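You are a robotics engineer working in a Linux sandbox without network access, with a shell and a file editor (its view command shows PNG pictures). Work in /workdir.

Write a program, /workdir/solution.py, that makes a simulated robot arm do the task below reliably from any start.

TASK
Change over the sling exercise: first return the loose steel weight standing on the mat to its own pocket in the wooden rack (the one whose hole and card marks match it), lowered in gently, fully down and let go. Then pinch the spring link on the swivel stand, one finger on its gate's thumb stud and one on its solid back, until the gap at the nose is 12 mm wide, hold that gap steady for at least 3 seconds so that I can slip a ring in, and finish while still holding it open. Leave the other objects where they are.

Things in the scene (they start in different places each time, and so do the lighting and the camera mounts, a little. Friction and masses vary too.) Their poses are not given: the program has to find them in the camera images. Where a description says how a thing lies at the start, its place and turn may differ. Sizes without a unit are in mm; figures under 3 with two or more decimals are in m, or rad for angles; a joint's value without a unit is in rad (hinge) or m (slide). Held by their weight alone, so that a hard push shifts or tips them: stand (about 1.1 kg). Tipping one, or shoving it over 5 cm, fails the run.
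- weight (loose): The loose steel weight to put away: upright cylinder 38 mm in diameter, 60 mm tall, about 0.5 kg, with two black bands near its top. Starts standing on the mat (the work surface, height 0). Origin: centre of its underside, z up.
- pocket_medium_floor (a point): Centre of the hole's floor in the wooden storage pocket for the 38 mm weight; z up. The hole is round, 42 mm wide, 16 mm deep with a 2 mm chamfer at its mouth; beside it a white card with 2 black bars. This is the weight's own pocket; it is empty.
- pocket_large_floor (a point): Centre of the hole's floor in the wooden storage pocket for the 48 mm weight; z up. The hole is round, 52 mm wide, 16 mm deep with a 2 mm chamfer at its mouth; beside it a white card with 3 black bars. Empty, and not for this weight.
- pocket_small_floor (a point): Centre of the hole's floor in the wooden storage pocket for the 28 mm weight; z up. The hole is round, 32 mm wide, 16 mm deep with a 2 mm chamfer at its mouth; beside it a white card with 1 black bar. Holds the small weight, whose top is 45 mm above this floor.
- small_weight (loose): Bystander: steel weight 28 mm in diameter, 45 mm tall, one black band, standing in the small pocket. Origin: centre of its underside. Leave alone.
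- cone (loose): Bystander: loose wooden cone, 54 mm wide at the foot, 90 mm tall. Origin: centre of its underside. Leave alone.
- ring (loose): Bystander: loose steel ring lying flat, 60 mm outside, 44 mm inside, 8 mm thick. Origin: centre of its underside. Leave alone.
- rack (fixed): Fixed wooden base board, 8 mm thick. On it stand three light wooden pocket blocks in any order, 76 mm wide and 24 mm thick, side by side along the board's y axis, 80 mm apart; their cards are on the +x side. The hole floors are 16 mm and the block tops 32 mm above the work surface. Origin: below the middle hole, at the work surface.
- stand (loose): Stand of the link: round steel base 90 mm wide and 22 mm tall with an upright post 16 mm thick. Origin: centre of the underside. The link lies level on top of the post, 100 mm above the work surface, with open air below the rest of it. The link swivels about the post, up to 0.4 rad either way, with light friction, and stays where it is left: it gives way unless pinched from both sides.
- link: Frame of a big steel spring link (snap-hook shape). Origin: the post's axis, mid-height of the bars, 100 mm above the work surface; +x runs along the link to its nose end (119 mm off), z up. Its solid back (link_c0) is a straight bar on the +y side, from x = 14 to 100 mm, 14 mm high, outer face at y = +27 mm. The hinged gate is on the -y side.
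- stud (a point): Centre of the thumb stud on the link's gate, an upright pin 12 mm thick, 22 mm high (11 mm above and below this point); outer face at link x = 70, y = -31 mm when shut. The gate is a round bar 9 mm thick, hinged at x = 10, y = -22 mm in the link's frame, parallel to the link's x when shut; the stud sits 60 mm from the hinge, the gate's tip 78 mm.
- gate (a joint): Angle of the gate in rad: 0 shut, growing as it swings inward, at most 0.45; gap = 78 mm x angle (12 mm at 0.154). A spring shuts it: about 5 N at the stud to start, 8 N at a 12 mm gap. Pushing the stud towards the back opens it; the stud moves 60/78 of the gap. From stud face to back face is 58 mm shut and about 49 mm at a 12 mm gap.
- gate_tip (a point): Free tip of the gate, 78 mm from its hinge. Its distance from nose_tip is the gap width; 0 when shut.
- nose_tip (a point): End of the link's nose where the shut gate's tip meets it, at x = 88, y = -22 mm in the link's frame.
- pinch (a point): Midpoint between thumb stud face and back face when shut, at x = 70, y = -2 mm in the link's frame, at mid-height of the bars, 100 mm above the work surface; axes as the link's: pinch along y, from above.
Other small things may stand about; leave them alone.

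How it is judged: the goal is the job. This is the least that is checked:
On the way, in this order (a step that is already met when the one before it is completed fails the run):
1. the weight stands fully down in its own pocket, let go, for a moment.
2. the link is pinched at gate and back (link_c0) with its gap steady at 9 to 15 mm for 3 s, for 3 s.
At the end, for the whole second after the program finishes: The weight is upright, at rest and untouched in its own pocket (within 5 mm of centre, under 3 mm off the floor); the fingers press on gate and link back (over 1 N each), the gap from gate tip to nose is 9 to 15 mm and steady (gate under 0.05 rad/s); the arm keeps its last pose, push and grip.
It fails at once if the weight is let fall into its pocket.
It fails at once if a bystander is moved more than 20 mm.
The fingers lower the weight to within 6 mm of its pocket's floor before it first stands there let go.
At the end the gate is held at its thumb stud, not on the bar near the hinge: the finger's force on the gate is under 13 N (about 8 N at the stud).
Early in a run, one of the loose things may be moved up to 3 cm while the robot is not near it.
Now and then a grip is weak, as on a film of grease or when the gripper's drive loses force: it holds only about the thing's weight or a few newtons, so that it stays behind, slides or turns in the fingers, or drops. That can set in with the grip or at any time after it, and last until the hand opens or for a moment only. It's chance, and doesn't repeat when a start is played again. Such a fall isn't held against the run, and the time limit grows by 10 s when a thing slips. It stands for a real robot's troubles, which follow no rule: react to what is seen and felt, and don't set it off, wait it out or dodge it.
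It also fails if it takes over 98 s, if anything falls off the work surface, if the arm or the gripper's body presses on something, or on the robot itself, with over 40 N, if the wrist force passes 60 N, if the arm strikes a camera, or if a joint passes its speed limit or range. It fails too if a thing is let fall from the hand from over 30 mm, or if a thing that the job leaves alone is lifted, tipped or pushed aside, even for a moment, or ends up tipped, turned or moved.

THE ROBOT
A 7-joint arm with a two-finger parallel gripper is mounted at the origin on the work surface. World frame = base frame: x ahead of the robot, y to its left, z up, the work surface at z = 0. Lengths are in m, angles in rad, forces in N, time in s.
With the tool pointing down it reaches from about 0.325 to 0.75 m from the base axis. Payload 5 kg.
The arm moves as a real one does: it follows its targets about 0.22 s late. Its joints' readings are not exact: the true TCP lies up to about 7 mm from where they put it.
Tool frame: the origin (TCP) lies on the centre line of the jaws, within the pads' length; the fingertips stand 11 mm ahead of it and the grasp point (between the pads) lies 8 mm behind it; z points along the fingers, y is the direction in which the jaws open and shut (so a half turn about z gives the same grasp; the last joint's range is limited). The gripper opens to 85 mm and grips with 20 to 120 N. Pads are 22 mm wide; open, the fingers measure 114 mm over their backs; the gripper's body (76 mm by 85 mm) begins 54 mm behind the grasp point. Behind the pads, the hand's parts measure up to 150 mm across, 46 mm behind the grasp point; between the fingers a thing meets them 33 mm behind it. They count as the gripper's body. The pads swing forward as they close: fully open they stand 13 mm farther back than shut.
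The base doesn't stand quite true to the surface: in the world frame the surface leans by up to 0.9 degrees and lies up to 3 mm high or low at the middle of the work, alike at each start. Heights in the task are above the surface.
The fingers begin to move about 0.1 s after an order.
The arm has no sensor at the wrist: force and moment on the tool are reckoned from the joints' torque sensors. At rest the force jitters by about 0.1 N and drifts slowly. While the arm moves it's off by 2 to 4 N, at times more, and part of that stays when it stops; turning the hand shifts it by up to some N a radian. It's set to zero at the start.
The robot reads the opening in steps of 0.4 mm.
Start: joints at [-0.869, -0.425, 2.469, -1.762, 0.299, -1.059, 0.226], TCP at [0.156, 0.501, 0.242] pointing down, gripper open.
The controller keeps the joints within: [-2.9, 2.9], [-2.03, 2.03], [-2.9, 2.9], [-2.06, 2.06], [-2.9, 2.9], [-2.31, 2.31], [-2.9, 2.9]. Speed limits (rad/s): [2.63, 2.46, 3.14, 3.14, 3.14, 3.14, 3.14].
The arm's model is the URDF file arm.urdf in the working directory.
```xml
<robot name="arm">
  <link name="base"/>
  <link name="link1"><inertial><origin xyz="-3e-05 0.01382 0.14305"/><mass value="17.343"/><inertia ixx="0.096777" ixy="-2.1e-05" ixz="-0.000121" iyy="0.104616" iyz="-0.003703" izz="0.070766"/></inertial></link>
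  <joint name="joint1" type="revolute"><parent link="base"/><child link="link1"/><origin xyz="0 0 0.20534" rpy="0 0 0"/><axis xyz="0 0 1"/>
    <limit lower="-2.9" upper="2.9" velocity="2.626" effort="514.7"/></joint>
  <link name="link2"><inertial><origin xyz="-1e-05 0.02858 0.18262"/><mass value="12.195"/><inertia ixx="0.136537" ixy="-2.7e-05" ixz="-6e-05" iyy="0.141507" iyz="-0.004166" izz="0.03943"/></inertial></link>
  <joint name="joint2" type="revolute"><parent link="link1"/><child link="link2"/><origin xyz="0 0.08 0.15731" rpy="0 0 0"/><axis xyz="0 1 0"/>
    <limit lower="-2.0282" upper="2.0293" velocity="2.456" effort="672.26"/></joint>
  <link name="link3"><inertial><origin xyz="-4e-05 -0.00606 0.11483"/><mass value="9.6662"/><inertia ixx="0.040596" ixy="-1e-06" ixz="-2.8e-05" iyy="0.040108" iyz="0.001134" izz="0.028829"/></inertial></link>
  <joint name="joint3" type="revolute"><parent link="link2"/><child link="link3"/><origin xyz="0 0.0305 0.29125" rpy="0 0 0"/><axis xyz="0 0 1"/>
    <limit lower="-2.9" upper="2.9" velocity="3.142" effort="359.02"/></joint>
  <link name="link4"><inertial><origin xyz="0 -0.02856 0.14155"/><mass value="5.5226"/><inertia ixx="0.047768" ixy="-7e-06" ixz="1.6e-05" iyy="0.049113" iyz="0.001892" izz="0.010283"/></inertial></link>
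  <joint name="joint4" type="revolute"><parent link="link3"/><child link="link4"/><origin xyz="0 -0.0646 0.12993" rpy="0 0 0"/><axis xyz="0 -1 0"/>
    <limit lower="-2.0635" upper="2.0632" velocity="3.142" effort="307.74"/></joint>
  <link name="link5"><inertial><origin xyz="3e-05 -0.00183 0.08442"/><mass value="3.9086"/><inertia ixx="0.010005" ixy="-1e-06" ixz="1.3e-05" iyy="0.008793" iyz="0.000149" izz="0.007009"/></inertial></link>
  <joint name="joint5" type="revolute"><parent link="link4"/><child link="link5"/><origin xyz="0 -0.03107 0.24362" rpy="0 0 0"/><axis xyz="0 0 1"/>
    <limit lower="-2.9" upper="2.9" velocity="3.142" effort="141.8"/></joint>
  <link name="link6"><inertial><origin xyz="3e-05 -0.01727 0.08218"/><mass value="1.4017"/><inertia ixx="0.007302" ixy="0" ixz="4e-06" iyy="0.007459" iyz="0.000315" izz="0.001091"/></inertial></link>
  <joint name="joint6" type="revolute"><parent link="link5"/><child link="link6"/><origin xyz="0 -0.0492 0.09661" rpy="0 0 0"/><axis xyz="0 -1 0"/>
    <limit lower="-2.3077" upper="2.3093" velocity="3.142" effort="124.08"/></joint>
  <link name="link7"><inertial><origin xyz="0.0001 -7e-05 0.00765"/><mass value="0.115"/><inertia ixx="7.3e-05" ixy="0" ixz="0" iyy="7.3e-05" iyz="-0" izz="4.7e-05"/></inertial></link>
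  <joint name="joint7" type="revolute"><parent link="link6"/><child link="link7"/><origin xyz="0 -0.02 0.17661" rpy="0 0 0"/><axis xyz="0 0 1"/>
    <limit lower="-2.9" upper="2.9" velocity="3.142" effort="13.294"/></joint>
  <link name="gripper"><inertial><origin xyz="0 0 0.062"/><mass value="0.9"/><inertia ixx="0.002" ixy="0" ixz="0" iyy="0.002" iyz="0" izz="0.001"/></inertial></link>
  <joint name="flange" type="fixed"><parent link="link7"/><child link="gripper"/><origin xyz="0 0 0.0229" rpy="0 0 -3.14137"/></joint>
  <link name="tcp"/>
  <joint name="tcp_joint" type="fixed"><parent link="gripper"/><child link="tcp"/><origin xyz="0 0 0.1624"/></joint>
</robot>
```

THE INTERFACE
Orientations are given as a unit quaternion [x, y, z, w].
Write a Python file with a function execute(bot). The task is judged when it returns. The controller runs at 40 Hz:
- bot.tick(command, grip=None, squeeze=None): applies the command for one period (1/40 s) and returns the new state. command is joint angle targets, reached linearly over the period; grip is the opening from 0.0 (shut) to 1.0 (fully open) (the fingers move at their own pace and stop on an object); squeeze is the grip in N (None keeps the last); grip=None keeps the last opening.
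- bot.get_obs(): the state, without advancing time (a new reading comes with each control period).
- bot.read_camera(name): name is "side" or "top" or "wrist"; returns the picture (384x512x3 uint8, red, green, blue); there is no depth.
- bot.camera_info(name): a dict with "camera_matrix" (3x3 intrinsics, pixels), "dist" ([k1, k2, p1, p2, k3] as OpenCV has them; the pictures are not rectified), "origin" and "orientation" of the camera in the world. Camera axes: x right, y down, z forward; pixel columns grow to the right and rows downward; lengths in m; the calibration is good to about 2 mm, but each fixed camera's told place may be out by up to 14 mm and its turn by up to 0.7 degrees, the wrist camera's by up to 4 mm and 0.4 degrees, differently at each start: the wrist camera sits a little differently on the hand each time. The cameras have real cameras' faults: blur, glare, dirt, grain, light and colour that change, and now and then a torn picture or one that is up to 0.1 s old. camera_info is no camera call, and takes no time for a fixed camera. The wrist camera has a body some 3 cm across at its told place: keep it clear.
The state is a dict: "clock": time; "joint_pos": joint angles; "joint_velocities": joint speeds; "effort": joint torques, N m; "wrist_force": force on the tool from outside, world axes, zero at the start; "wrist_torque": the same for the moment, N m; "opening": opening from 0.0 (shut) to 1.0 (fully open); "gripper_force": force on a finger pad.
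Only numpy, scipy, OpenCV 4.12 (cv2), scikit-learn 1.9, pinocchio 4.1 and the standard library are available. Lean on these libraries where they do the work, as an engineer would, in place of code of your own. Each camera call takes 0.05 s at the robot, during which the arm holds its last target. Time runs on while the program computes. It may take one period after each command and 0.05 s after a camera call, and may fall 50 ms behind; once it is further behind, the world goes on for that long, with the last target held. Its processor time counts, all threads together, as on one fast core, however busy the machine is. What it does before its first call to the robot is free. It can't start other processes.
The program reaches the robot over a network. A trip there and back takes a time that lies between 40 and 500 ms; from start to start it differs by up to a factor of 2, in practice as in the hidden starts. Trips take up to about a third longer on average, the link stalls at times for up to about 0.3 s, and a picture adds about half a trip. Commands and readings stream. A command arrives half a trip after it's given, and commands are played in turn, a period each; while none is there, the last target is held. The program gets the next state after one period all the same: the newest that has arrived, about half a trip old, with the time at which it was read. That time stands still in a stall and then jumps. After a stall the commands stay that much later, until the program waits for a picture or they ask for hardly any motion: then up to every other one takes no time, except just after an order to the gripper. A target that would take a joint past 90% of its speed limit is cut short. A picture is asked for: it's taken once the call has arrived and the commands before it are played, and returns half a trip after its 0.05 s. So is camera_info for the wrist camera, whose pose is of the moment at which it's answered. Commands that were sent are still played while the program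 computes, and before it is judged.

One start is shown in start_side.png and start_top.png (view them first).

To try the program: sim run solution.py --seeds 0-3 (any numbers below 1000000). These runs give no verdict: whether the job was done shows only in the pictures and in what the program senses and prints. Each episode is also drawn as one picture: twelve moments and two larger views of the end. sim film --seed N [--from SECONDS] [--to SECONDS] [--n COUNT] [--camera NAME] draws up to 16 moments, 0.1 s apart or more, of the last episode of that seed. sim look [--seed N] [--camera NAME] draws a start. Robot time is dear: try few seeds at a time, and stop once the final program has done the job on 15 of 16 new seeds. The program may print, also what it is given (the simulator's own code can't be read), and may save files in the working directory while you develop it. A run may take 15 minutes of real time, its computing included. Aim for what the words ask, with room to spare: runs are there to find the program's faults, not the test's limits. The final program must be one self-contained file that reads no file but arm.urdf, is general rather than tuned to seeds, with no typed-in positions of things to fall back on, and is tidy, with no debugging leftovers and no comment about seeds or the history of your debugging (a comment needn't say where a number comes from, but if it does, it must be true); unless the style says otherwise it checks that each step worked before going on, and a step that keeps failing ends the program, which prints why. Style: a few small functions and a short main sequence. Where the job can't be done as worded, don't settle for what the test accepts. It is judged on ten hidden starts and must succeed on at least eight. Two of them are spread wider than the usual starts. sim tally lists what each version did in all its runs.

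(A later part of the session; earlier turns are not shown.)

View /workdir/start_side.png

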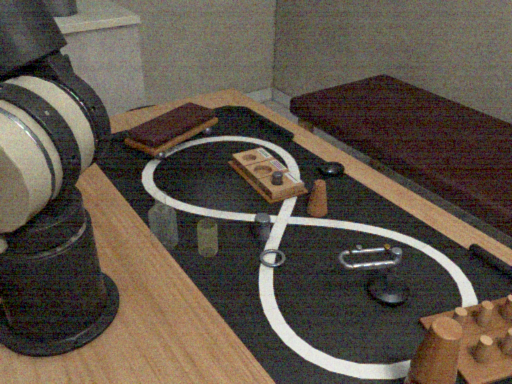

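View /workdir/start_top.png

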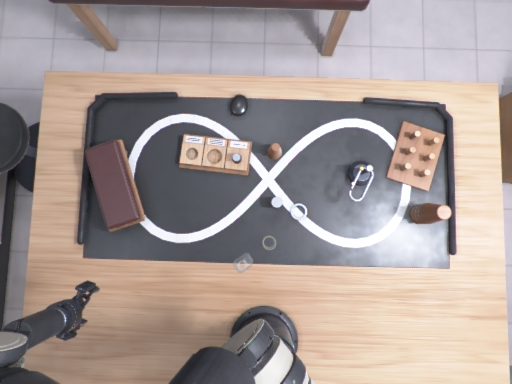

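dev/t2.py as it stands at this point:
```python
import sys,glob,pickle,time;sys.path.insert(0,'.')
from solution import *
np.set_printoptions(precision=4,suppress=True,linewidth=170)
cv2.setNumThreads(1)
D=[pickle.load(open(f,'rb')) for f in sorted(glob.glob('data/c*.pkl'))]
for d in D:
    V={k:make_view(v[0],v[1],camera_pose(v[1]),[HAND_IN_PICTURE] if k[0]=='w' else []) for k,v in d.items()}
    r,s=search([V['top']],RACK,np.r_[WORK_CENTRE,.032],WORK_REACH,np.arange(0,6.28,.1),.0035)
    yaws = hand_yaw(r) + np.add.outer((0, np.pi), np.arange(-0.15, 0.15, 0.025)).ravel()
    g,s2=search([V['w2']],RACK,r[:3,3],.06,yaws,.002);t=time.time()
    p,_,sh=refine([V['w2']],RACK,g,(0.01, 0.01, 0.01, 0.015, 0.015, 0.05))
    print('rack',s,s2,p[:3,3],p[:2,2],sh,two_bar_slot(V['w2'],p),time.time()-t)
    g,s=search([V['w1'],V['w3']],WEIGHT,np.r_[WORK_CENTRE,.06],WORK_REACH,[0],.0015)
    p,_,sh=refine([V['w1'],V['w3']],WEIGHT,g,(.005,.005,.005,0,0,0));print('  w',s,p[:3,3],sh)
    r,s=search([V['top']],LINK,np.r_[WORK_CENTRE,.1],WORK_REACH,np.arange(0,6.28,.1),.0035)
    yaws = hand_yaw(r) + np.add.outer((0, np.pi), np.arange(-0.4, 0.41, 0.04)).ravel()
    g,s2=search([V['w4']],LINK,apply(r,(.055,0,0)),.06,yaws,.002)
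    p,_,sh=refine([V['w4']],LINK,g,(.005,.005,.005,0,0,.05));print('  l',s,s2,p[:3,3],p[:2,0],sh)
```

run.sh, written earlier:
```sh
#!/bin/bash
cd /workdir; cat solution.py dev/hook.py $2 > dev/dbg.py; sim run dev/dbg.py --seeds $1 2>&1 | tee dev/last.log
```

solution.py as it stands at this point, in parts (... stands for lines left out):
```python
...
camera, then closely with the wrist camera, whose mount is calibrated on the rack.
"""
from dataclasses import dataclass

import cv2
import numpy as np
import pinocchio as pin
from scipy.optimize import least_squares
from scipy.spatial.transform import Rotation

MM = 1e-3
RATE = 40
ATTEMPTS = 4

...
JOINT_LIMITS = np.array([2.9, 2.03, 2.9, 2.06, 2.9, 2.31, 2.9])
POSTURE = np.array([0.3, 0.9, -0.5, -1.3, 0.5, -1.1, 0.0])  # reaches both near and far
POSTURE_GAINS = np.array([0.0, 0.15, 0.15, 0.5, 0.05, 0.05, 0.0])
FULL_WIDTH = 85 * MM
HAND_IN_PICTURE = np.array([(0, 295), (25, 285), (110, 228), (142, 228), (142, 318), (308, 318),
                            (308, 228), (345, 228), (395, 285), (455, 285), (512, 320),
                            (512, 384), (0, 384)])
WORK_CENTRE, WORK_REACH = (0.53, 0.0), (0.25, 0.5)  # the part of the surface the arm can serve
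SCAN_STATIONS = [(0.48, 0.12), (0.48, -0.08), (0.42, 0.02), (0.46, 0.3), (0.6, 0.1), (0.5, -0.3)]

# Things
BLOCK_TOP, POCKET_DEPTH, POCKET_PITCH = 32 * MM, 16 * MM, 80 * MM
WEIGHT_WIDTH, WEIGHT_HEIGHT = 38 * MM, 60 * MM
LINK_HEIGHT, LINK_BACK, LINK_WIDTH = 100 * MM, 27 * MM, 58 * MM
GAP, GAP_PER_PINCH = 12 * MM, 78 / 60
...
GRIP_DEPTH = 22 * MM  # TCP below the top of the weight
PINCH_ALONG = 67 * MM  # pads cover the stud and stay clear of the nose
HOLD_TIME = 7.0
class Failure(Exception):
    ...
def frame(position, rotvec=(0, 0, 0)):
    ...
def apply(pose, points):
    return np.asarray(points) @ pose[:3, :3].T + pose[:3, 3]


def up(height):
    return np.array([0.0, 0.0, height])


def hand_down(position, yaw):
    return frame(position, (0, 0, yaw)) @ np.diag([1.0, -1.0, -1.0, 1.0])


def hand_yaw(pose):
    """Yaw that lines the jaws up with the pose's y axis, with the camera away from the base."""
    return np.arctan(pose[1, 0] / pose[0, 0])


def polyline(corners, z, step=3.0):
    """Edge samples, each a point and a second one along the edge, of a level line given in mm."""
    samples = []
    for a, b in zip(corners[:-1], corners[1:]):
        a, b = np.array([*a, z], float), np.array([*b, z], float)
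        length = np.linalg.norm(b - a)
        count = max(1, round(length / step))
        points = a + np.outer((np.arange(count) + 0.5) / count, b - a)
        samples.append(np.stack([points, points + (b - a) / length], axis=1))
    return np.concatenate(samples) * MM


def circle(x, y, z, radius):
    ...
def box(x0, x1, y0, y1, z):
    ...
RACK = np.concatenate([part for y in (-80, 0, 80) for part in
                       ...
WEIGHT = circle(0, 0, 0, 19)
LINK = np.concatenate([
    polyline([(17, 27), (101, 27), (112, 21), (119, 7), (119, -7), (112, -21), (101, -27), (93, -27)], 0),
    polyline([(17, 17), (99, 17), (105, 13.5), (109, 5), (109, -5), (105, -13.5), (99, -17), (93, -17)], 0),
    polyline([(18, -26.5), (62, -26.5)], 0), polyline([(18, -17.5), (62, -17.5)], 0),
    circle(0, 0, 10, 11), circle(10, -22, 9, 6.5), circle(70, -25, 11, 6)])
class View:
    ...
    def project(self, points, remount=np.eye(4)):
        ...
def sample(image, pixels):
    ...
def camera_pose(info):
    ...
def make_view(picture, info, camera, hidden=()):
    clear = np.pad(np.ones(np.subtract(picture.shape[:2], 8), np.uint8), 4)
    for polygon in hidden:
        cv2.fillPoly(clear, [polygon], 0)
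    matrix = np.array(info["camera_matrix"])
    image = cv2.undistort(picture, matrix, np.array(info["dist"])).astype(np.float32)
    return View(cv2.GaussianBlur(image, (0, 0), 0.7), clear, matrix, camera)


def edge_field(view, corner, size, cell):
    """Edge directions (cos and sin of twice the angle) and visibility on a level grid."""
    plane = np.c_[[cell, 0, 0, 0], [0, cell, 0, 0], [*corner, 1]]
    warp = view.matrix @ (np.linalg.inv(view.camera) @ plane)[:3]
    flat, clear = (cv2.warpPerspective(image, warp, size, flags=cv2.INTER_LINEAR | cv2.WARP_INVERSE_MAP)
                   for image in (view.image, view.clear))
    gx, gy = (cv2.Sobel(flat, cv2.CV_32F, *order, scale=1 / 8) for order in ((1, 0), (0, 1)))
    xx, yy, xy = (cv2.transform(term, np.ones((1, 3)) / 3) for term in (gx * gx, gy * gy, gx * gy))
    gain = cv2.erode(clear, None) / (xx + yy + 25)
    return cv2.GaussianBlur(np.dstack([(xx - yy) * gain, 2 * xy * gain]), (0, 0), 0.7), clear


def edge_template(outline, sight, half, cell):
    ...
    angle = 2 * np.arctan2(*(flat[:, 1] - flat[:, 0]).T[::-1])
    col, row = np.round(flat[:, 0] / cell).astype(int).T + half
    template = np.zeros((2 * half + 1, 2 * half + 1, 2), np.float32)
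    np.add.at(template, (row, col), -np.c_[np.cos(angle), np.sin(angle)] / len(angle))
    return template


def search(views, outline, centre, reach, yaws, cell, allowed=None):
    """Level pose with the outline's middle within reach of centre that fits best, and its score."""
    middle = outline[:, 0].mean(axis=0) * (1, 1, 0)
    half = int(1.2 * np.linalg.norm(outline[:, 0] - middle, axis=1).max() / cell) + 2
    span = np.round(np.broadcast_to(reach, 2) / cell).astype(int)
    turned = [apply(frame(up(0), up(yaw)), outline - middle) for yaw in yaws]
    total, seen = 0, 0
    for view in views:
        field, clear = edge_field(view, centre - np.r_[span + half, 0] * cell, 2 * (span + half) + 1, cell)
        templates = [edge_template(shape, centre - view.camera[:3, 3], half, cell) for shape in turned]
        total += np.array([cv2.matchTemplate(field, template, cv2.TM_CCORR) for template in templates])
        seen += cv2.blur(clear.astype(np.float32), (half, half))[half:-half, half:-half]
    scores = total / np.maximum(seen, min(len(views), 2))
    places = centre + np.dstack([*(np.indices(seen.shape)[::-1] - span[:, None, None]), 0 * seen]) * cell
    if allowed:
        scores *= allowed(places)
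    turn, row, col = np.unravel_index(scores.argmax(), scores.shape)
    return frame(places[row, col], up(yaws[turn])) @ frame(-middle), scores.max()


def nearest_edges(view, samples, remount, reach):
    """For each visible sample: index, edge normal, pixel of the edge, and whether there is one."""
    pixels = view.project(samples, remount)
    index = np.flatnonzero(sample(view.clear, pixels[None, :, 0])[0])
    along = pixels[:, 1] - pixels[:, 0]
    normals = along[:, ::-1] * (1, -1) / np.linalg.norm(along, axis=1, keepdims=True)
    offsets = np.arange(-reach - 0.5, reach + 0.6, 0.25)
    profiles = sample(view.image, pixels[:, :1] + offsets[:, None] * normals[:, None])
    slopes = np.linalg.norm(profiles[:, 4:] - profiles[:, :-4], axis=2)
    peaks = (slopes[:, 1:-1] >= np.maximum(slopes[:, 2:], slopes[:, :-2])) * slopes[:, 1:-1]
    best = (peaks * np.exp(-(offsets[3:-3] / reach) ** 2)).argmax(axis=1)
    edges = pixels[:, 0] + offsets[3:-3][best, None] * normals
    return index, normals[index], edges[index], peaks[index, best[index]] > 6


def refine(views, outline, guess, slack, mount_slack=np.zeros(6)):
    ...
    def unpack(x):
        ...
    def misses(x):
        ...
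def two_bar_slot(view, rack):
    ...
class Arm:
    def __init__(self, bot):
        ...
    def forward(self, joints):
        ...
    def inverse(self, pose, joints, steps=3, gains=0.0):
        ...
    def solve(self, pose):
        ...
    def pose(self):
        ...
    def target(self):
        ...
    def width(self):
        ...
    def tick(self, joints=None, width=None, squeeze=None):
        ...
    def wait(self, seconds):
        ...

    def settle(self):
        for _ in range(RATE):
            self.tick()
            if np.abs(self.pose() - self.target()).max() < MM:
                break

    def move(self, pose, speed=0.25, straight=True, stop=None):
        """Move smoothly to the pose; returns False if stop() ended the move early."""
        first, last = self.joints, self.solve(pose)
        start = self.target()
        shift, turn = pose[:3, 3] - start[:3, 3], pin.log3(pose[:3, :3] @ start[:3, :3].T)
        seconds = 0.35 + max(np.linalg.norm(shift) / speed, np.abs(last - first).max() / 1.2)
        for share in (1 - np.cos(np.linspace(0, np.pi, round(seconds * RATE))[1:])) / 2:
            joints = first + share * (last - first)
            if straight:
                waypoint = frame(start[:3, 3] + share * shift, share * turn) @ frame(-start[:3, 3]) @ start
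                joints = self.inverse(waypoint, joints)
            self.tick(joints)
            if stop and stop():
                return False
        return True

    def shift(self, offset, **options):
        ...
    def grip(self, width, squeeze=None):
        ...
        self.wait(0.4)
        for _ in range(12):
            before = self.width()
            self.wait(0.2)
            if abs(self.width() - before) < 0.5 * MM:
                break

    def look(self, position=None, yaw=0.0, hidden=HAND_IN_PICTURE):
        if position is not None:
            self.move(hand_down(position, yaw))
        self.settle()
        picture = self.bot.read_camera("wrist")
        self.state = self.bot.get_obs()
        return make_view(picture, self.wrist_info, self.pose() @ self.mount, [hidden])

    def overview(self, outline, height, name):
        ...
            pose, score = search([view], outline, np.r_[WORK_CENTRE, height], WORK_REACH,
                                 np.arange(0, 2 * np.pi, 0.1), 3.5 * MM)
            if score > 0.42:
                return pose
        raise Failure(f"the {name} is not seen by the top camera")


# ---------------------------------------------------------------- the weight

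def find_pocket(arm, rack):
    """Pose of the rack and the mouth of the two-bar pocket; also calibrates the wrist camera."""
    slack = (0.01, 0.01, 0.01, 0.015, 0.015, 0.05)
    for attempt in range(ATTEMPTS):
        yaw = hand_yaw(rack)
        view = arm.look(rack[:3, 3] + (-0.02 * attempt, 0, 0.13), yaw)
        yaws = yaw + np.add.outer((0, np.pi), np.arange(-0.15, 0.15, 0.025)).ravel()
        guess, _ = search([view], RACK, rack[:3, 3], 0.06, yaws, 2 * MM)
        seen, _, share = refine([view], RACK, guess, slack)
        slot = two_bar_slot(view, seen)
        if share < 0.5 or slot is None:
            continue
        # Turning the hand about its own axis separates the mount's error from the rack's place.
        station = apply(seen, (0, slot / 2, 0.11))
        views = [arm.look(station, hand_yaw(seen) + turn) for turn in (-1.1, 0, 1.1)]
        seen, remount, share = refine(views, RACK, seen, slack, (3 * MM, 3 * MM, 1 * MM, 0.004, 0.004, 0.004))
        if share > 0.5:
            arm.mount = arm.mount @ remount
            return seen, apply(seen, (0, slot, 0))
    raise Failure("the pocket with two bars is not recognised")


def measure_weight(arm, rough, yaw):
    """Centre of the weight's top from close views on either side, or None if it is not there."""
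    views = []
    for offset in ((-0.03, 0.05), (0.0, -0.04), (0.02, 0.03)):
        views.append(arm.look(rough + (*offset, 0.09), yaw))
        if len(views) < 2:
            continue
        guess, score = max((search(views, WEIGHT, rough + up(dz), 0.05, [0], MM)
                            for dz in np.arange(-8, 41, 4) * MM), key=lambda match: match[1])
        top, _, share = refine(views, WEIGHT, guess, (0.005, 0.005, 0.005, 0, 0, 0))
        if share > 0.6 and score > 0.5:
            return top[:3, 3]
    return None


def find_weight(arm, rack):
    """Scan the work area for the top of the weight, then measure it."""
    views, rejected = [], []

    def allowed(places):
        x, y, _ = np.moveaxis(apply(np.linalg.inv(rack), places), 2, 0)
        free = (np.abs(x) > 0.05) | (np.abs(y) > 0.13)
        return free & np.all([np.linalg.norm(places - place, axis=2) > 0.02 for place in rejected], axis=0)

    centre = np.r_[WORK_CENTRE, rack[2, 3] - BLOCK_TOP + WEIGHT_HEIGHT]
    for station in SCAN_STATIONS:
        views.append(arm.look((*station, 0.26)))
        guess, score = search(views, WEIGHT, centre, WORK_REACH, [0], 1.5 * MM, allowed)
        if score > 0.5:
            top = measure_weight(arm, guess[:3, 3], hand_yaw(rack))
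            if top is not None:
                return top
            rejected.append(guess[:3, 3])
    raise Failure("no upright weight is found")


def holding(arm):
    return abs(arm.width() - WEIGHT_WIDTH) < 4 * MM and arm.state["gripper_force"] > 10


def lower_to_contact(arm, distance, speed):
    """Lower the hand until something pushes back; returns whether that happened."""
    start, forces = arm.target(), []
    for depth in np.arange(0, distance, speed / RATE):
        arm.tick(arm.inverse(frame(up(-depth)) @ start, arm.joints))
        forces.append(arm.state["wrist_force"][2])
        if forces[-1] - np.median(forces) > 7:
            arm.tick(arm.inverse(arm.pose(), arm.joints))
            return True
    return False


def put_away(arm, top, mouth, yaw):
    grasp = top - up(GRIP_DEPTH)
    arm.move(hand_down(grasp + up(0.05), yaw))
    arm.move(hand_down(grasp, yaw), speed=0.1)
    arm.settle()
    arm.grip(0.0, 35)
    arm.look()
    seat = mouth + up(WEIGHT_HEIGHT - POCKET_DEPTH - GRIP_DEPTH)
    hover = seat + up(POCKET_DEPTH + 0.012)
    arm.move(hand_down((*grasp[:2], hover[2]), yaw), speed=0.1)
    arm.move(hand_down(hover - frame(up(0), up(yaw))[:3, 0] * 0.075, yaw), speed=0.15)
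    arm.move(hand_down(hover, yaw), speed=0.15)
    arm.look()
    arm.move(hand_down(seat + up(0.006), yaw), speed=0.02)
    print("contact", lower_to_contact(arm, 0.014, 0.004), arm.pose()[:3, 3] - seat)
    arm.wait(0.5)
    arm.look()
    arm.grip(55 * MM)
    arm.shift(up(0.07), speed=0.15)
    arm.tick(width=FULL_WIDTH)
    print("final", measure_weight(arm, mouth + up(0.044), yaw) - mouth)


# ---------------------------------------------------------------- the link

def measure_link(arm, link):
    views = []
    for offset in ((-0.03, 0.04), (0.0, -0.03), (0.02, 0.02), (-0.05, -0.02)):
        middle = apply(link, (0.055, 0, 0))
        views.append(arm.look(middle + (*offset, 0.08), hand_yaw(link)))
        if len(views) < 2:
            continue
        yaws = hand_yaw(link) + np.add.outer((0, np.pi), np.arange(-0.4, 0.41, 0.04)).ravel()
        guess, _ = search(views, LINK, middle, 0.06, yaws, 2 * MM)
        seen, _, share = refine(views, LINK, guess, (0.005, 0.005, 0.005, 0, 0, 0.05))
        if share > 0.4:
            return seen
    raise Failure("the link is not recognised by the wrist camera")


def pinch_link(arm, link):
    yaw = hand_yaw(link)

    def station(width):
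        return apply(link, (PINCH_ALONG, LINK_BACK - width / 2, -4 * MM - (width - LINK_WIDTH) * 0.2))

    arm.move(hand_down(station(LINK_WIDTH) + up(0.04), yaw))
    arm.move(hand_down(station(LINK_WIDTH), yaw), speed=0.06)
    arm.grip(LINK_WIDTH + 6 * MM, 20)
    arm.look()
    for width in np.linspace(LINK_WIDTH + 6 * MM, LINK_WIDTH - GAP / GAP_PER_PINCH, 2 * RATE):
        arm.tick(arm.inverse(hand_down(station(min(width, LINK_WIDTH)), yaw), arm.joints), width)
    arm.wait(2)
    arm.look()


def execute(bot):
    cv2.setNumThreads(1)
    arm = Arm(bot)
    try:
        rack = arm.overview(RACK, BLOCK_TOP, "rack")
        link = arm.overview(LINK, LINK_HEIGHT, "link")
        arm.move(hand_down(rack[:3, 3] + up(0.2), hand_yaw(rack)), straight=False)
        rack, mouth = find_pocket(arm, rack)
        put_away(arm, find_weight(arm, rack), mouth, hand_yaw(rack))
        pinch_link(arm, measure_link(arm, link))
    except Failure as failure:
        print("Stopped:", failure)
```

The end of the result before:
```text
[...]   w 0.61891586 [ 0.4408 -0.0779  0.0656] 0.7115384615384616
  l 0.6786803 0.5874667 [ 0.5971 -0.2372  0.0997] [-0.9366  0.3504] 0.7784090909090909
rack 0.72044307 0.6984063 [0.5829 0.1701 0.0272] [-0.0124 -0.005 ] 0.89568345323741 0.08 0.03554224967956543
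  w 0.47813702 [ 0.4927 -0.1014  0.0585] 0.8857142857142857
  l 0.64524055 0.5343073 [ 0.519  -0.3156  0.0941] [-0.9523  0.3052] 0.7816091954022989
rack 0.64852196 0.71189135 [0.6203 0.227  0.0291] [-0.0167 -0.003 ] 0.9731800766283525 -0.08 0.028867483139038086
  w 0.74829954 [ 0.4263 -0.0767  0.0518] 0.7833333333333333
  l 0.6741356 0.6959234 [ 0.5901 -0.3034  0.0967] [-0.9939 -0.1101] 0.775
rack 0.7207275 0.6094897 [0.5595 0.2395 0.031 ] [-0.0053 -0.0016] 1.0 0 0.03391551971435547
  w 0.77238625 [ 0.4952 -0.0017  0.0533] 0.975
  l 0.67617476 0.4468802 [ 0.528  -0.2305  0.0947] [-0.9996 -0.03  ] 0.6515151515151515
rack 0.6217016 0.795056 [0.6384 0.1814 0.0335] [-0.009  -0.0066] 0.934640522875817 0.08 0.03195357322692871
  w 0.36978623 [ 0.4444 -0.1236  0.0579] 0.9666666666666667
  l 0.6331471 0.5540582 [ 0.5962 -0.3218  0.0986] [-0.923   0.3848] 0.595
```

```bash
cd /workdir; python3 - <<'E'
s=open('solution.py').read()
a=s.index('def search(');b=s.index('def nearest_edges')
s=s[:a]+'''def search(views, outline, centre, reach, yaws, cell, allowed=None):
    """Level pose with the outline's middle within reach of centre that fits best, and its score.

    Of several views the second best counts: two must agree, and glare may spoil the others.
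    """
    middle = outline[:, 0].mean(axis=0) * (1, 1, 0)
    half = int(1.2 * np.linalg.norm(outline[:, 0] - middle, axis=1).max() / cell) + 2
    span = np.round(np.broadcast_to(reach, 2) / cell).astype(int)
    turned = [apply(frame(up(0), up(yaw)), outline - middle) for yaw in yaws]
    maps = []
    for view in views:
        field = edge_field(view, centre - np.r_[span + half, 0] * cell, 2 * (span + half) + 1, cell)
        templates = [edge_template(shape, centre - view.camera[:3, 3], half, cell) for shape in turned]
        maps.append([cv2.matchTemplate(field, template, cv2.TM_CCORR) for template in templates])
    widened = maximum_filter(np.array(maps), (1, 1, 3, 3))
    scores = 0.9 * np.sort(widened, axis=0)[-2:][0] + 0.1 * np.max(maps, axis=0)
    rows, cols = np.indices(scores.shape[1:])
    places = centre + np.dstack([cols - span[0], rows - span[1], 0 * rows]) * cell
    if allowed:
        scores *= allowed(places)
    turn, row, col = np.unravel_index(scores.argmax(), scores.shape)
    return frame(places[row, col], up(yaws[turn])) @ frame(-middle), scores.max()


'''+s[b:]
s=s.replace("(0, 0), 0.7), clear\n","(0, 0), 0.7)\n").replace("Edge directions (cos and sin of twice the angle) and visibility on","Edge directions (cos and sin of twice the angle) on")
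s=s.replace("from scipy.optimize","from scipy.ndimage import maximum_filter\nfrom scipy.optimize")
open('solution.py','w').write(s)
E
python3 dev/t2.py | grep ' w '; dev/run.sh 0-1
```

```text
  w 0.81425756 [0.4868 0.1776 0.0572] 0.6916666666666667
  w 0.6034862 [ 0.4528 -0.0747  0.0608] 0.6936936936936937
  w 0.44724068 [ 0.4549 -0.0859  0.0539] 0.7549019607843137
  w 0.6396205 [ 0.4332 -0.0851  0.0546] 0.6880733944954128
  w 0.36452597 [ 0.4875 -0.0945  0.0518] 0.5697674418604651
  w 0.785943 [ 0.4304 -0.0796  0.0552] 0.7583333333333333
  w 0.78315496 [ 0.4952 -0.0017  0.0533] 0.975
  w 0.22174914 [ 0.4399 -0.1098  0.0572] 0.6233766233766234
seed 0: stopped at 43.35 s: the program stopped with an error, or used up its computing time (43.35 s, 1.4 s of it while the program computed)
  peaks (forces smoothed over 0.04 s; joint_speed as a share of its limit): {'wrist_N': 1.08, 'joint_speed': 0.41}
  printed:
    Traceback (most recent call last):
      File "/workdir/dev/dbg.py", line 511, in execute
        try: _exec(bot)
             ~~~~~^^^^^
      File "/workdir/dev/dbg.py", line 482, in execute
        put_away(arm, find_weight(arm, rack), mouth, hand_yaw(rack))
        ~~~~~~~~^^^^^^^^^^^^^^^^^^^^^^^^^^^^^^^^^^^^^^^^^^^^^^^^^^^^
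      File "/workdir/dev/dbg.py", line 438, in put_away
        print("final", measure_weight(arm, mouth + up(0.044), yaw) - mouth)
                       ~~~~~~~~~~~~~~~~~~~~~~~~~~~~~~~~~~~~~~~~~~~~^~~~~~~
    TypeError: unsupported operand type(s) for -: 'NoneType' and 'float'
    data/r4879049060.pkl
    0.8 search rack n1 [0.663 0.148 0.032] 0.67 cpu 0.47
    1.4 search link n1 [ 0.5984 -0.276   0.1   ] 0.68 cpu 0.41
    6.1 search rack n1 [0.6545 0.1526 0.032 ] 0.67 cpu 0.09
    6.1 fit rack n1 [0.656  0.1527 0.0366] [ 0.0141 -0.0163 -0.1875] share 0.75 cpu 0.04 
    12.9 fit rack n3 [0.6573 0.1531 0.0364] [ 0.0082 -0.019  -0.1866] share 0.74 cpu 0.10 [-0.0017 -0.0011 -0.      0.0011  0.0028  0.0011]
    15.0 search weight n1 [ 0.4505 -0.075   0.0644] 0.70 cpu 0.06
    19.4 fit weight n2 [ 0.4447 -0.1153  0.0536] [ 0. -0.  0.] share 0.51 cpu 0.03 
    21.5 fit weight n3 [ 0.4462 -0.1106  0.045 ] [ 0. -0.  0.] share 0.63 cpu 0.03 
    contact False [ 0.      0.     -0.0058]
    41.5 fit weight n2 [0.657  0.0685 0.0693] [ 0. -0.  0.] share 0.42 cpu 0.02 
    43.3 fit weight n3 [0.6515 0.0754 0.061 ] [ 0. -0.  0.] share 0.51 cpu 0.03 
    end 43.2583
seed 1: stopped at 44.43 s: the program stopped with an error, or used up its computing time (44.43 s, 1.33 s of it while the program computed)
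  peaks (forces smoothed over 0.04 s; joint_speed as a share of its limit): {'wrist_N': 1.34, 'joint_speed': 0.52}
  printed:
    Traceback (most recent call last):
      File "/workdir/dev/dbg.py", line 511, in execute
        try: _exec(bot)
             ~~~~~^^^^^
      File "/workdir/dev/dbg.py", line 482, in execute
        put_away(arm, find_weight(arm, rack), mouth, hand_yaw(rack))
        ~~~~~~~~^^^^^^^^^^^^^^^^^^^^^^^^^^^^^^^^^^^^^^^^^^^^^^^^^^^^
      File "/workdir/dev/dbg.py", line 438, in put_away
        print("final", measure_weight(arm, mouth + up(0.044), yaw) - mouth)
                       ~~~~~~~~~~~~~~~~~~~~~~~~~~~~~~~~~~~~~~~~~~~~^~~~~~~
    TypeError: unsupported operand type(s) for -: 'NoneType' and 'float'
    data/r4879115209.pkl
    0.7 search rack n1 [0.5896 0.2575 0.032 ] 0.67 cpu 0.47
    1.4 search link n1 [ 0.5497 -0.2801  0.1   ] 0.63 cpu 0.47
    5.8 search rack n1 [0.6032 0.2446 0.032 ] 0.79 cpu 0.09
    5.8 fit rack n1 [0.6045 0.2452 0.035 ] [ 0.001  -0.0194  0.1878] share 0.93 cpu 0.04 
    12.7 fit rack n3 [0.6058 0.243  0.0344] [ 0.0016 -0.0221  0.1883] share 0.98 cpu 0.10 [ 0.0023 -0.0008 -0.      0.001   0.001  -0.    ]
    15.1 search weight n1 [ 0.461  -0.0945  0.0624] 0.63 cpu 0.06
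    19.6 fit weight n2 [ 0.449  -0.1237  0.0427] [ 0. -0.  0.] share 0.63 cpu 0.02 
    21.6 fit weight n3 [ 0.454  -0.1136  0.0558] [ 0. -0.  0.] share 0.63 cpu 0.03 
    contact False [-0.      0.0001 -0.0063]
    42.7 fit weight n2 [0.6266 0.2967 0.1208] [ 0. -0.  0.] share 0.53 cpu 0.02 
    44.4 fit weight n3 [0.5956 0.3261 0.0554] [ 0. -0.  0.] share 0.58 cpu 0.03 
    end 44.35
seed 0 drawn, picture: /workdir/pics/film_11_0.png
seed 1 drawn, picture: /workdir/pics/film_11_1.png
2 run
```

```bash
cd /workdir; cat > dev/show.py <<'E'
import sys,pickle;sys.path.insert(0,'.')
from solution import *
L=pickle.load(open(sys.argv[1],'rb')); ids=[int(a) for a in sys.argv[2:]] or range(2,len(L['views']))
ims=[]
for k in ids:
    p,i,c,t,o=L['views'][k]; v=make_view(p,i,c); im=cv2.undistort(p,v.matrix,i['dist'])[...,::-1].copy()
    f=[f for f in L['fits'] if k in f[0]]
    if f:
        _,ol,g,r=f[-1]
        for q in v.project(apply(r[0],ol[:,0]),r[1]): cv2.circle(im,tuple(np.round(q).astype(int)),0,(0,0,255),-1)
    cv2.putText(im,'%d t=%.1f'%(k,t),(5,15),0,.5,(0,255,0)); ims.append(im)
n=4 if len(ims)>6 else min(3,len(ims))
while len(ims)%n: ims.append(ims[0]*0)
cv2.imwrite('m0.png',np.vstack([np.hstack(ims[k:k+n]) for k in range(0,len(ims),n)]))
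E
python3 dev/show.py data/r4879049060.pkl
```

View /workdir/m0.png

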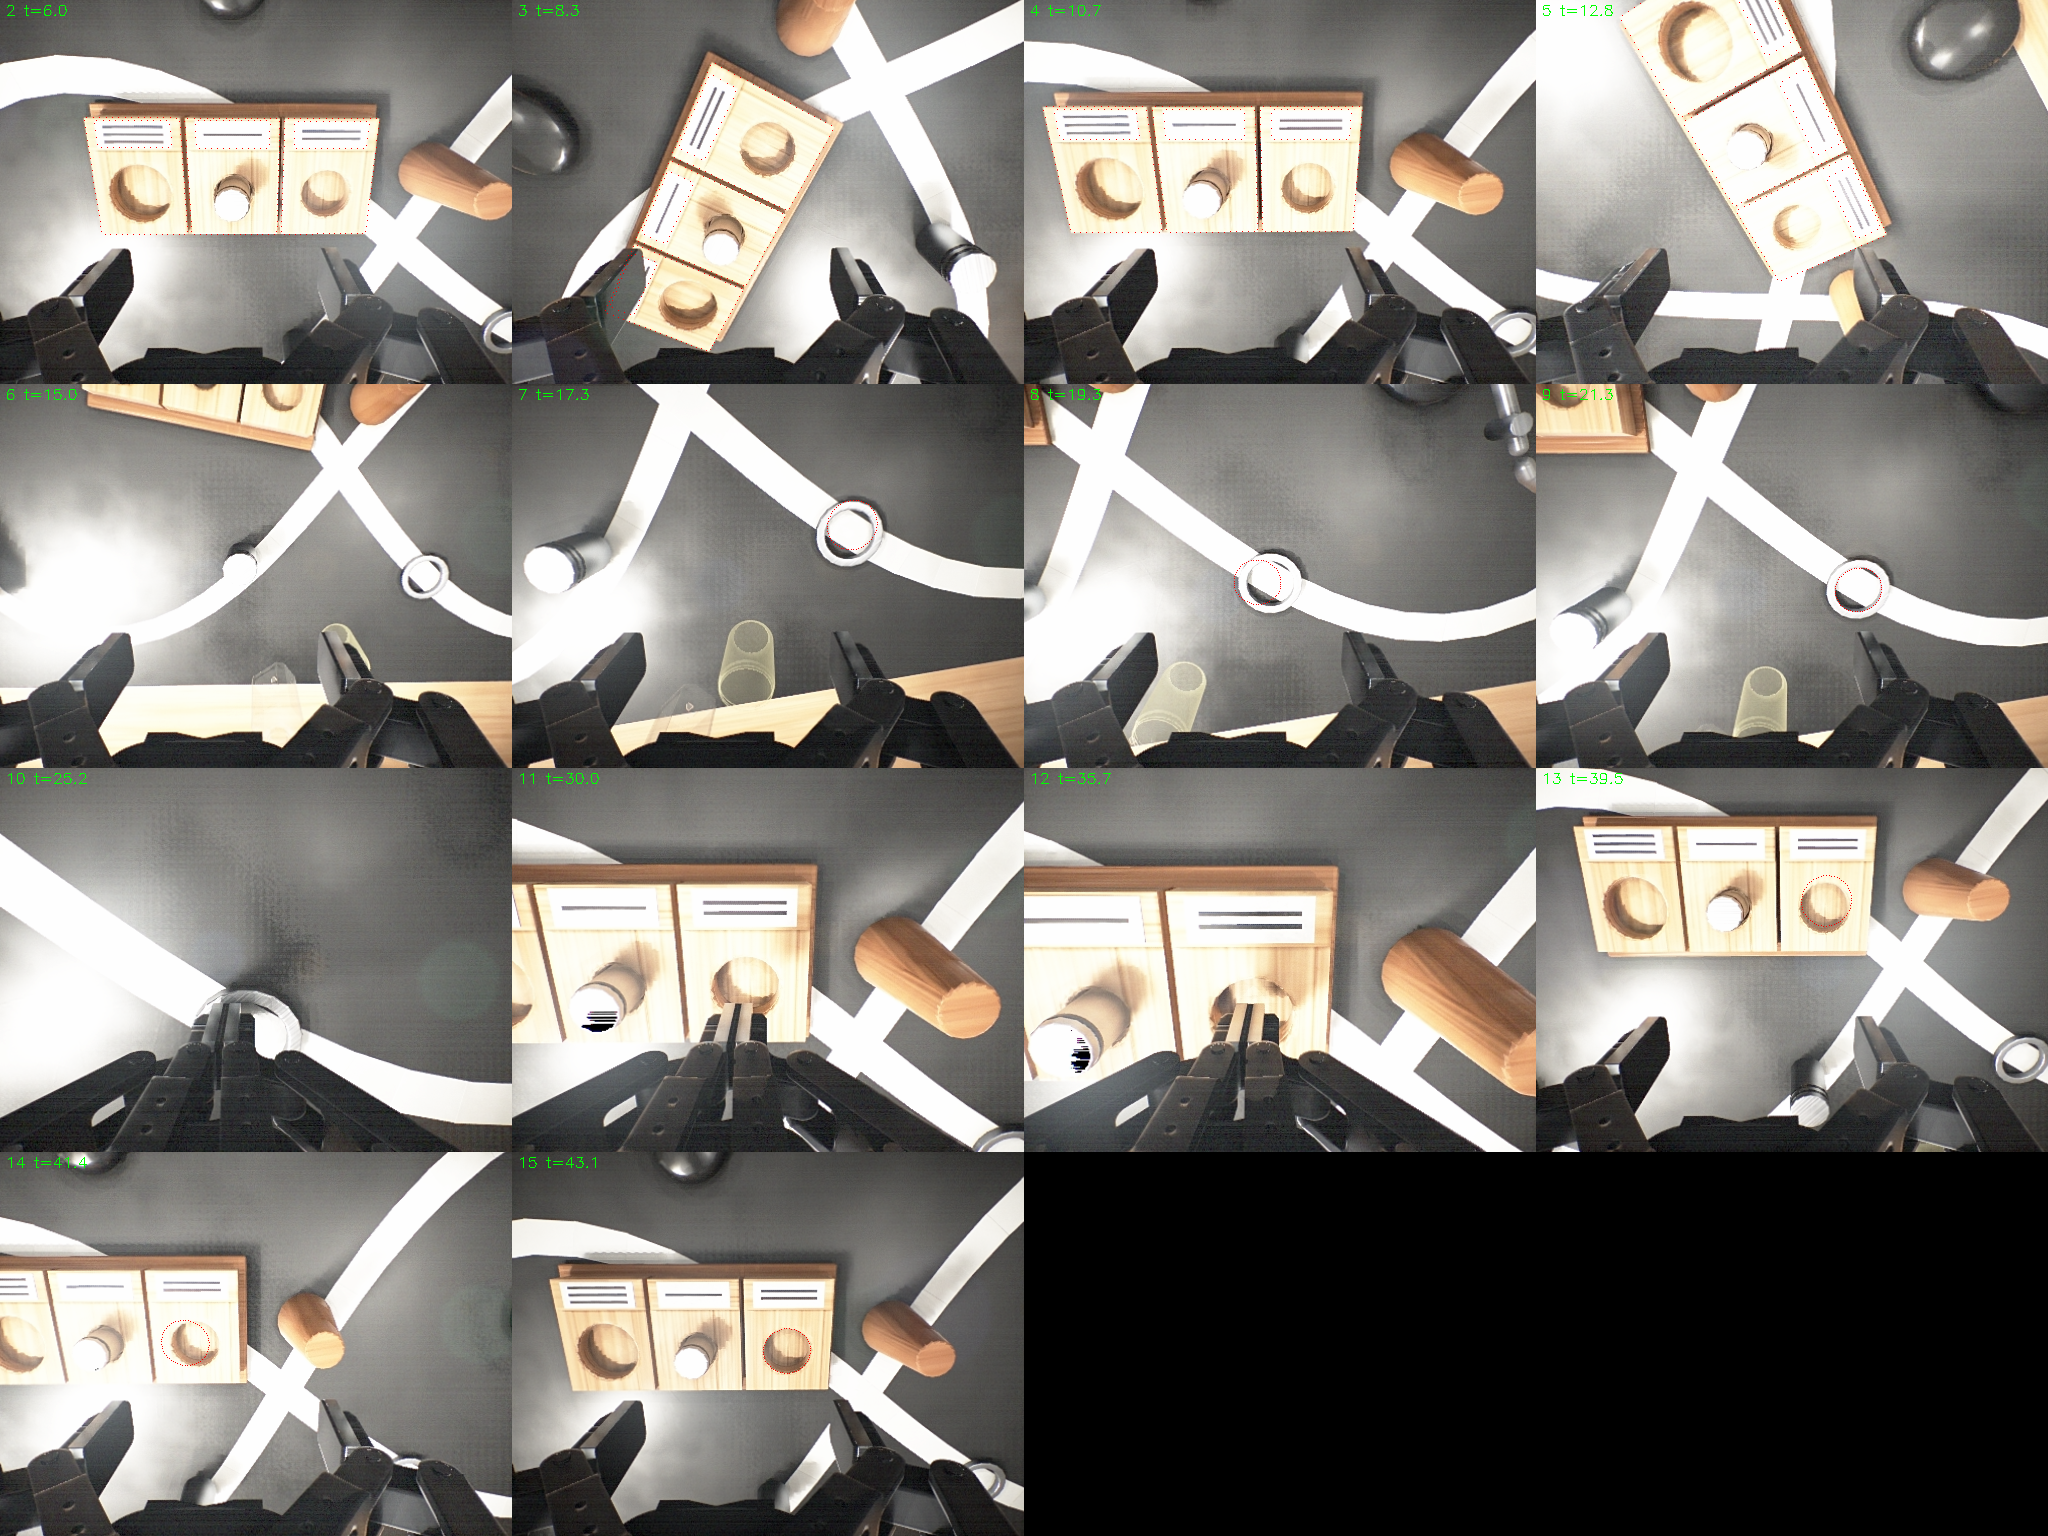

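```bash
cd /workdir; python3 - <<'E'
s=open('solution.py').read()
a=s.index('def hand_down(');b=s.index('def polyline')
s=s[:a]+'''def facing(pose):
    """The pose, given half a turn if need be so that its x axis points away from the robot."""
    return pose if pose[0, 0] > 0 else pose @ frame(up(0), up(np.pi))


def hand_over(pose, offset, turn=0.0):
    """Hand pointing down at an offset from the pose, jaws along its y axis, camera on the far side."""
    return facing(pose) @ frame(offset, up(turn)) @ np.diag([1.0, -1.0, -1.0, 1.0])


def placed(pose, position):
    """The pose's orientation at another position."""
    return frame(position - pose[:3, 3]) @ pose


def either_way(pose, spread, step):
    """Yaws near that of the pose and near its opposite."""
    yaw = np.arctan2(pose[1, 0], pose[0, 0])
    return np.add.outer((yaw, yaw + np.pi), np.arange(-spread, spread + step / 2, step)).ravel()


'''+s[b:]
s=s.replace('''    def look(self, position=None, yaw=0.0, hidden=HAND_IN_PICTURE):
        if position is not None:
            self.move(hand_down(position, yaw))
''','''    def look(self, pose=None, hidden=HAND_IN_PICTURE):
        if pose is not None:
            self.move(pose)
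''')
s=s.replace("waypoint = frame(start[:3, 3] + share * shift, share * turn) @ frame(-start[:3, 3]) @ start","waypoint = placed(frame(up(0), share * turn) @ start, start[:3, 3] + share * shift)")
s=s.replace("[(0.48, 0.12), (0.48, -0.08), (0.42, 0.02), (0.46, 0.3), (0.6, 0.1), (0.5, -0.3)]","[(0.47, 0.18), (0.47, -0.02), (0.38, 0.08), (0.56, 0.08), (0.45, 0.33), (0.45, -0.22)]")
s=s.replace("def move(self, pose, speed=0.25","def move(self, pose, speed=0.3").replace(".max() / 1.2)",".max() / 1.4)")
a=s.index('# ---------------------------------------------------------------- the weight')
s=s[:a]+'''# ---------------------------------------------------------------- the weight

def find_pocket(arm, rack):
    """Poses of the rack and of the two-bar pocket's mouth; also calibrates the wrist camera."""
    slack = (0.01, 0.01, 0.01, 0.015, 0.015, 0.05)
    for attempt in range(ATTEMPTS):
        arm.move(hand_over(rack, (-0.02 * attempt, 0, 0.14)), speed=0.3, straight=False)
        view = arm.look()
        guess, _ = search([view], RACK, rack[:3, 3], 0.06, either_way(rack, 0.15, 0.025), 2 * MM)
        seen, _, share = refine([view], RACK, guess, slack)
        slot = two_bar_slot(view, seen)
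        if share < 0.5 or slot is None:
            continue
        # Turning the hand about its own axis separates the mount's error from the rack's place.
        station = seen @ frame((0, slot / 2, 0))
        views = [arm.look(hand_over(station, up(0.11), turn)) for turn in (-1.1, 0, 1.1)]
        seen, remount, share = refine(views, RACK, seen, slack, (3 * MM, 3 * MM, 1 * MM, 0.004, 0.004, 0.004))
        if share > 0.5:
            arm.mount = arm.mount @ remount
            return seen, seen @ frame((0, slot, 0))
    raise Failure("the pocket with two bars is not recognised")


def measure_weight(arm, rough):
    """Pose of the weight's top from close views well apart, or None if it is not there."""
    views = []
    for offset in ((-0.03, -0.06), (-0.03, 0.09), (0.04, 0.015), (-0.1, 0.015)):
        views.append(arm.look(hand_over(rough, (*offset, 0.08))))
        if len(views) < 2:
            continue
        guess, score = max((search(views, WEIGHT, rough[:3, 3] + up(dz), 0.045, [0], MM)
                            for dz in np.arange(-9, 10, 3) * MM), key=lambda match: match[1])
        print("score", score)
        if score > 0.6:
            return refine(views, WEIGHT, placed(rough, guess[:3, 3]), (0.003, 0.003, 0.003, 0, 0, 0))[0]
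    return None


def find_weight(arm, rack):
    """Scan the work area for the top of the weight, then measure it."""
    views, rejected = [], []

    def allowed(places):
        x, y, _ = np.moveaxis(apply(np.linalg.inv(rack), places), 2, 0)
        free = (np.abs(x) > 0.05) | (np.abs(y) > 0.13)
        return free & np.all([np.linalg.norm(places - place, axis=2) > 0.02 for place in rejected], axis=0)

    level = (rack[2, 3] - BLOCK_TOP) / 2 + WEIGHT_HEIGHT
    for station in SCAN_STATIONS:
        views.append(arm.look(hand_over(frame((*station, 0)), up(0.24))))
        if len(views) < 2:
            continue
        guess, score = search(views, WEIGHT, np.r_[WORK_CENTRE, level], WORK_REACH, [0], 1.5 * MM, allowed)
        if score > 0.45:
            weight = measure_weight(arm, placed(rack, guess[:3, 3]))
            if weight is not None:
                return weight
            rejected.append(guess[:3, 3])
    raise Failure("no upright weight is found")


def holding(arm):
    return abs(arm.width() - WEIGHT_WIDTH) < 4 * MM and arm.state["gripper_force"] > 10


def lower_to_contact(arm, distance, speed):
    """Lower the hand until something pushes back; returns whether that happened."""
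    start, forces = arm.target(), []
    for depth in np.arange(0, distance, speed / RATE):
        arm.tick(arm.inverse(start @ frame(up(depth)), arm.joints))
        forces.append(arm.state["wrist_force"][2])
        if forces[-1] - np.median(forces) > 7:
            arm.tick(arm.inverse(arm.pose(), arm.joints))
            return True
    return False


def put_away(arm, weight, pocket):
    arm.move(hand_over(weight, up(0.03)))
    arm.move(hand_over(weight, up(-GRIP_DEPTH)), speed=0.1)
    arm.settle()
    arm.grip(0.0, 35)
    arm.look()
    seat = hand_over(pocket, up(WEIGHT_HEIGHT - POCKET_DEPTH - GRIP_DEPTH))
    hover = seat @ frame(up(-POCKET_DEPTH - 0.012))
    arm.shift(up(hover[2, 3] - arm.target()[2, 3]), speed=0.1)
    arm.move(hover @ frame((-0.075, 0, 0)), speed=0.15)
    arm.move(hover, speed=0.15)
    arm.look()
    arm.move(seat @ frame(up(-0.006)), speed=0.02)
    print("contact", lower_to_contact(arm, 0.014, 0.004), (arm.pose() - seat)[:3, 3])
    arm.wait(0.5)
    arm.look()
    arm.grip(55 * MM)
    arm.shift(up(0.07), speed=0.15)
    arm.tick(width=FULL_WIDTH)
    print("final", (np.linalg.inv(pocket) @ measure_weight(arm, pocket @ frame(up(0.044))))[:3, 3])


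# ---------------------------------------------------------------- the link

def measure_link(arm, link):
    views = []
    middle = link @ frame((0.055, 0, 0))
    for offset in ((-0.03, 0.05), (-0.01, -0.03), (0.02, 0.02), (-0.06, -0.02)):
        views.append(arm.look(hand_over(middle, (*offset, 0.08))))
        if len(views) < 2:
            continue
        guess, score = search(views, LINK, middle[:3, 3], 0.06, either_way(link, 0.4, 0.04), 2 * MM)
        seen, _, share = refine(views, LINK, guess, (0.005, 0.005, 0.005, 0, 0, 0.05))
        if share > 0.4:
            return seen
    raise Failure("the link is not recognised by the wrist camera")


def pinch_link(arm, link):
    def station(width, height=0.0):
        rise = height - 4 * MM + (LINK_WIDTH - width) * 0.2
        return hand_over(link @ frame((PINCH_ALONG, LINK_BACK - width / 2, 0)), up(rise))

    arm.move(station(LINK_WIDTH, 0.04))
    arm.move(station(LINK_WIDTH), speed=0.06)
    arm.grip(LINK_WIDTH + 6 * MM, 20)
    arm.look()
    for width in np.linspace(LINK_WIDTH + 6 * MM, LINK_WIDTH - GAP / GAP_PER_PINCH, 2 * RATE):
        arm.tick(arm.inverse(station(min(width, LINK_WIDTH)), arm.joints), width)
    arm.wait(2)
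    arm.look()


def execute(bot):
    cv2.setNumThreads(1)
    arm = Arm(bot)
    try:
        rack = arm.overview(RACK, BLOCK_TOP, "rack")
        link = arm.overview(LINK, LINK_HEIGHT, "link")
        rack, pocket = find_pocket(arm, rack)
        put_away(arm, find_weight(arm, rack), pocket)
        pinch_link(arm, measure_link(arm, link))
    except Failure as failure:
        print("Stopped:", failure)
'''
open('solution.py','w').write(s)
E
dev/run.sh 0-1
```

```text
seed 0: ran (50.47 s, 1.35 s of it while the program computed)
  peaks (forces smoothed over 0.04 s; joint_speed as a share of its limit): {'wrist_N': 50.5, 'joint_speed': 0.5}
  printed:
    data/r4995080484.pkl
    0.8 search rack n1 [0.663 0.148 0.032] 0.67 cpu 0.47
    1.4 search link n1 [ 0.5984 -0.276   0.1   ] 0.68 cpu 0.45
    5.1 search rack n1 [0.6545 0.1546 0.032 ] 0.66 cpu 0.10
    5.1 fit rack n1 [0.6561 0.1528 0.037 ] [ 0.0134 -0.0084 -0.1876] share 0.72 cpu 0.03 
    11.6 fit rack n3 [0.6573 0.153  0.0364] [ 0.0079 -0.0167 -0.1864] share 0.76 cpu 0.11 [-0.0019 -0.0009 -0.      0.0018  0.0035  0.0014]
    15.9 search weight n2 [0.458  0.12   0.0622] 0.34 cpu 0.12
    17.7 search weight n3 [0.458  0.1215 0.0622] 0.48 cpu 0.17
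    score 0.6604904
    21.6 fit weight n2 [0.4574 0.1215 0.0563] [ 0.0079 -0.0167 -0.1864] share 0.87 cpu 0.02 
    contact True [ 0.0001 -0.0001  0.0082]
    score 0.6830912
    37.5 fit weight n2 [0.6434 0.0752 0.0747] [ 0.0079 -0.0167 -0.1864] share 0.89 cpu 0.02 
    final [0.0014 0.0012 0.0389]
    42.1 search link n2 [ 0.5977 -0.271   0.1   ] 0.59 cpu 0.19
    42.1 fit link n2 [ 0.5986 -0.2725  0.1016] [ 0.      0.     -2.8494] share 0.72 cpu 0.04 
    end 49.0917
seed 1: ran (52.09 s, 1.22 s of it while the program computed)
  peaks (forces smoothed over 0.04 s; joint_speed as a share of its limit): {'wrist_N': 26.06, 'joint_speed': 0.59}
  printed:
    data/r4995080336.pkl
    0.7 search rack n1 [0.5896 0.2575 0.032 ] 0.67 cpu 0.45
    1.4 search link n1 [ 0.5497 -0.2801  0.1   ] 0.63 cpu 0.39
    4.9 search rack n1 [0.603  0.2452 0.032 ] 0.79 cpu 0.10
    4.9 fit rack n1 [0.6046 0.2453 0.035 ] [ 0.0014 -0.0181  0.1881] share 0.92 cpu 0.04 
    11.4 fit rack n3 [0.6058 0.2431 0.0345] [ 0.0018 -0.0187  0.1882] share 0.96 cpu 0.10 [ 0.0024 -0.0009 -0.      0.0006  0.0005 -0.0002]
    15.8 search weight n2 [0.4505 0.15   0.0612] 0.65 cpu 0.12
    score 0.7624133
    20.1 fit weight n2 [0.45   0.1512 0.0557] [ 0.0018 -0.0187  0.1882] share 0.82 cpu 0.03 
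    contact True [-0.      0.0002 -0.0046]
    score 0.7331799
    38.4 fit weight n2 [0.5902 0.3215 0.0741] [ 0.0018 -0.0187  0.1882] share 0.83 cpu 0.02 
    final [0.     0.0001 0.0395]
    43.8 search link n2 [ 0.5653 -0.2956  0.1   ] 0.59 cpu 0.20
    43.8 fit link n2 [ 0.5643 -0.2966  0.1005] [ 0.      0.     -2.6268] share 0.68 cpu 0.04 
    end 50.7167
seed 0 drawn, picture: /workdir/pics/film_13_0.png
seed 1 drawn, picture: /workdir/pics/film_13_1.png
2 run
```

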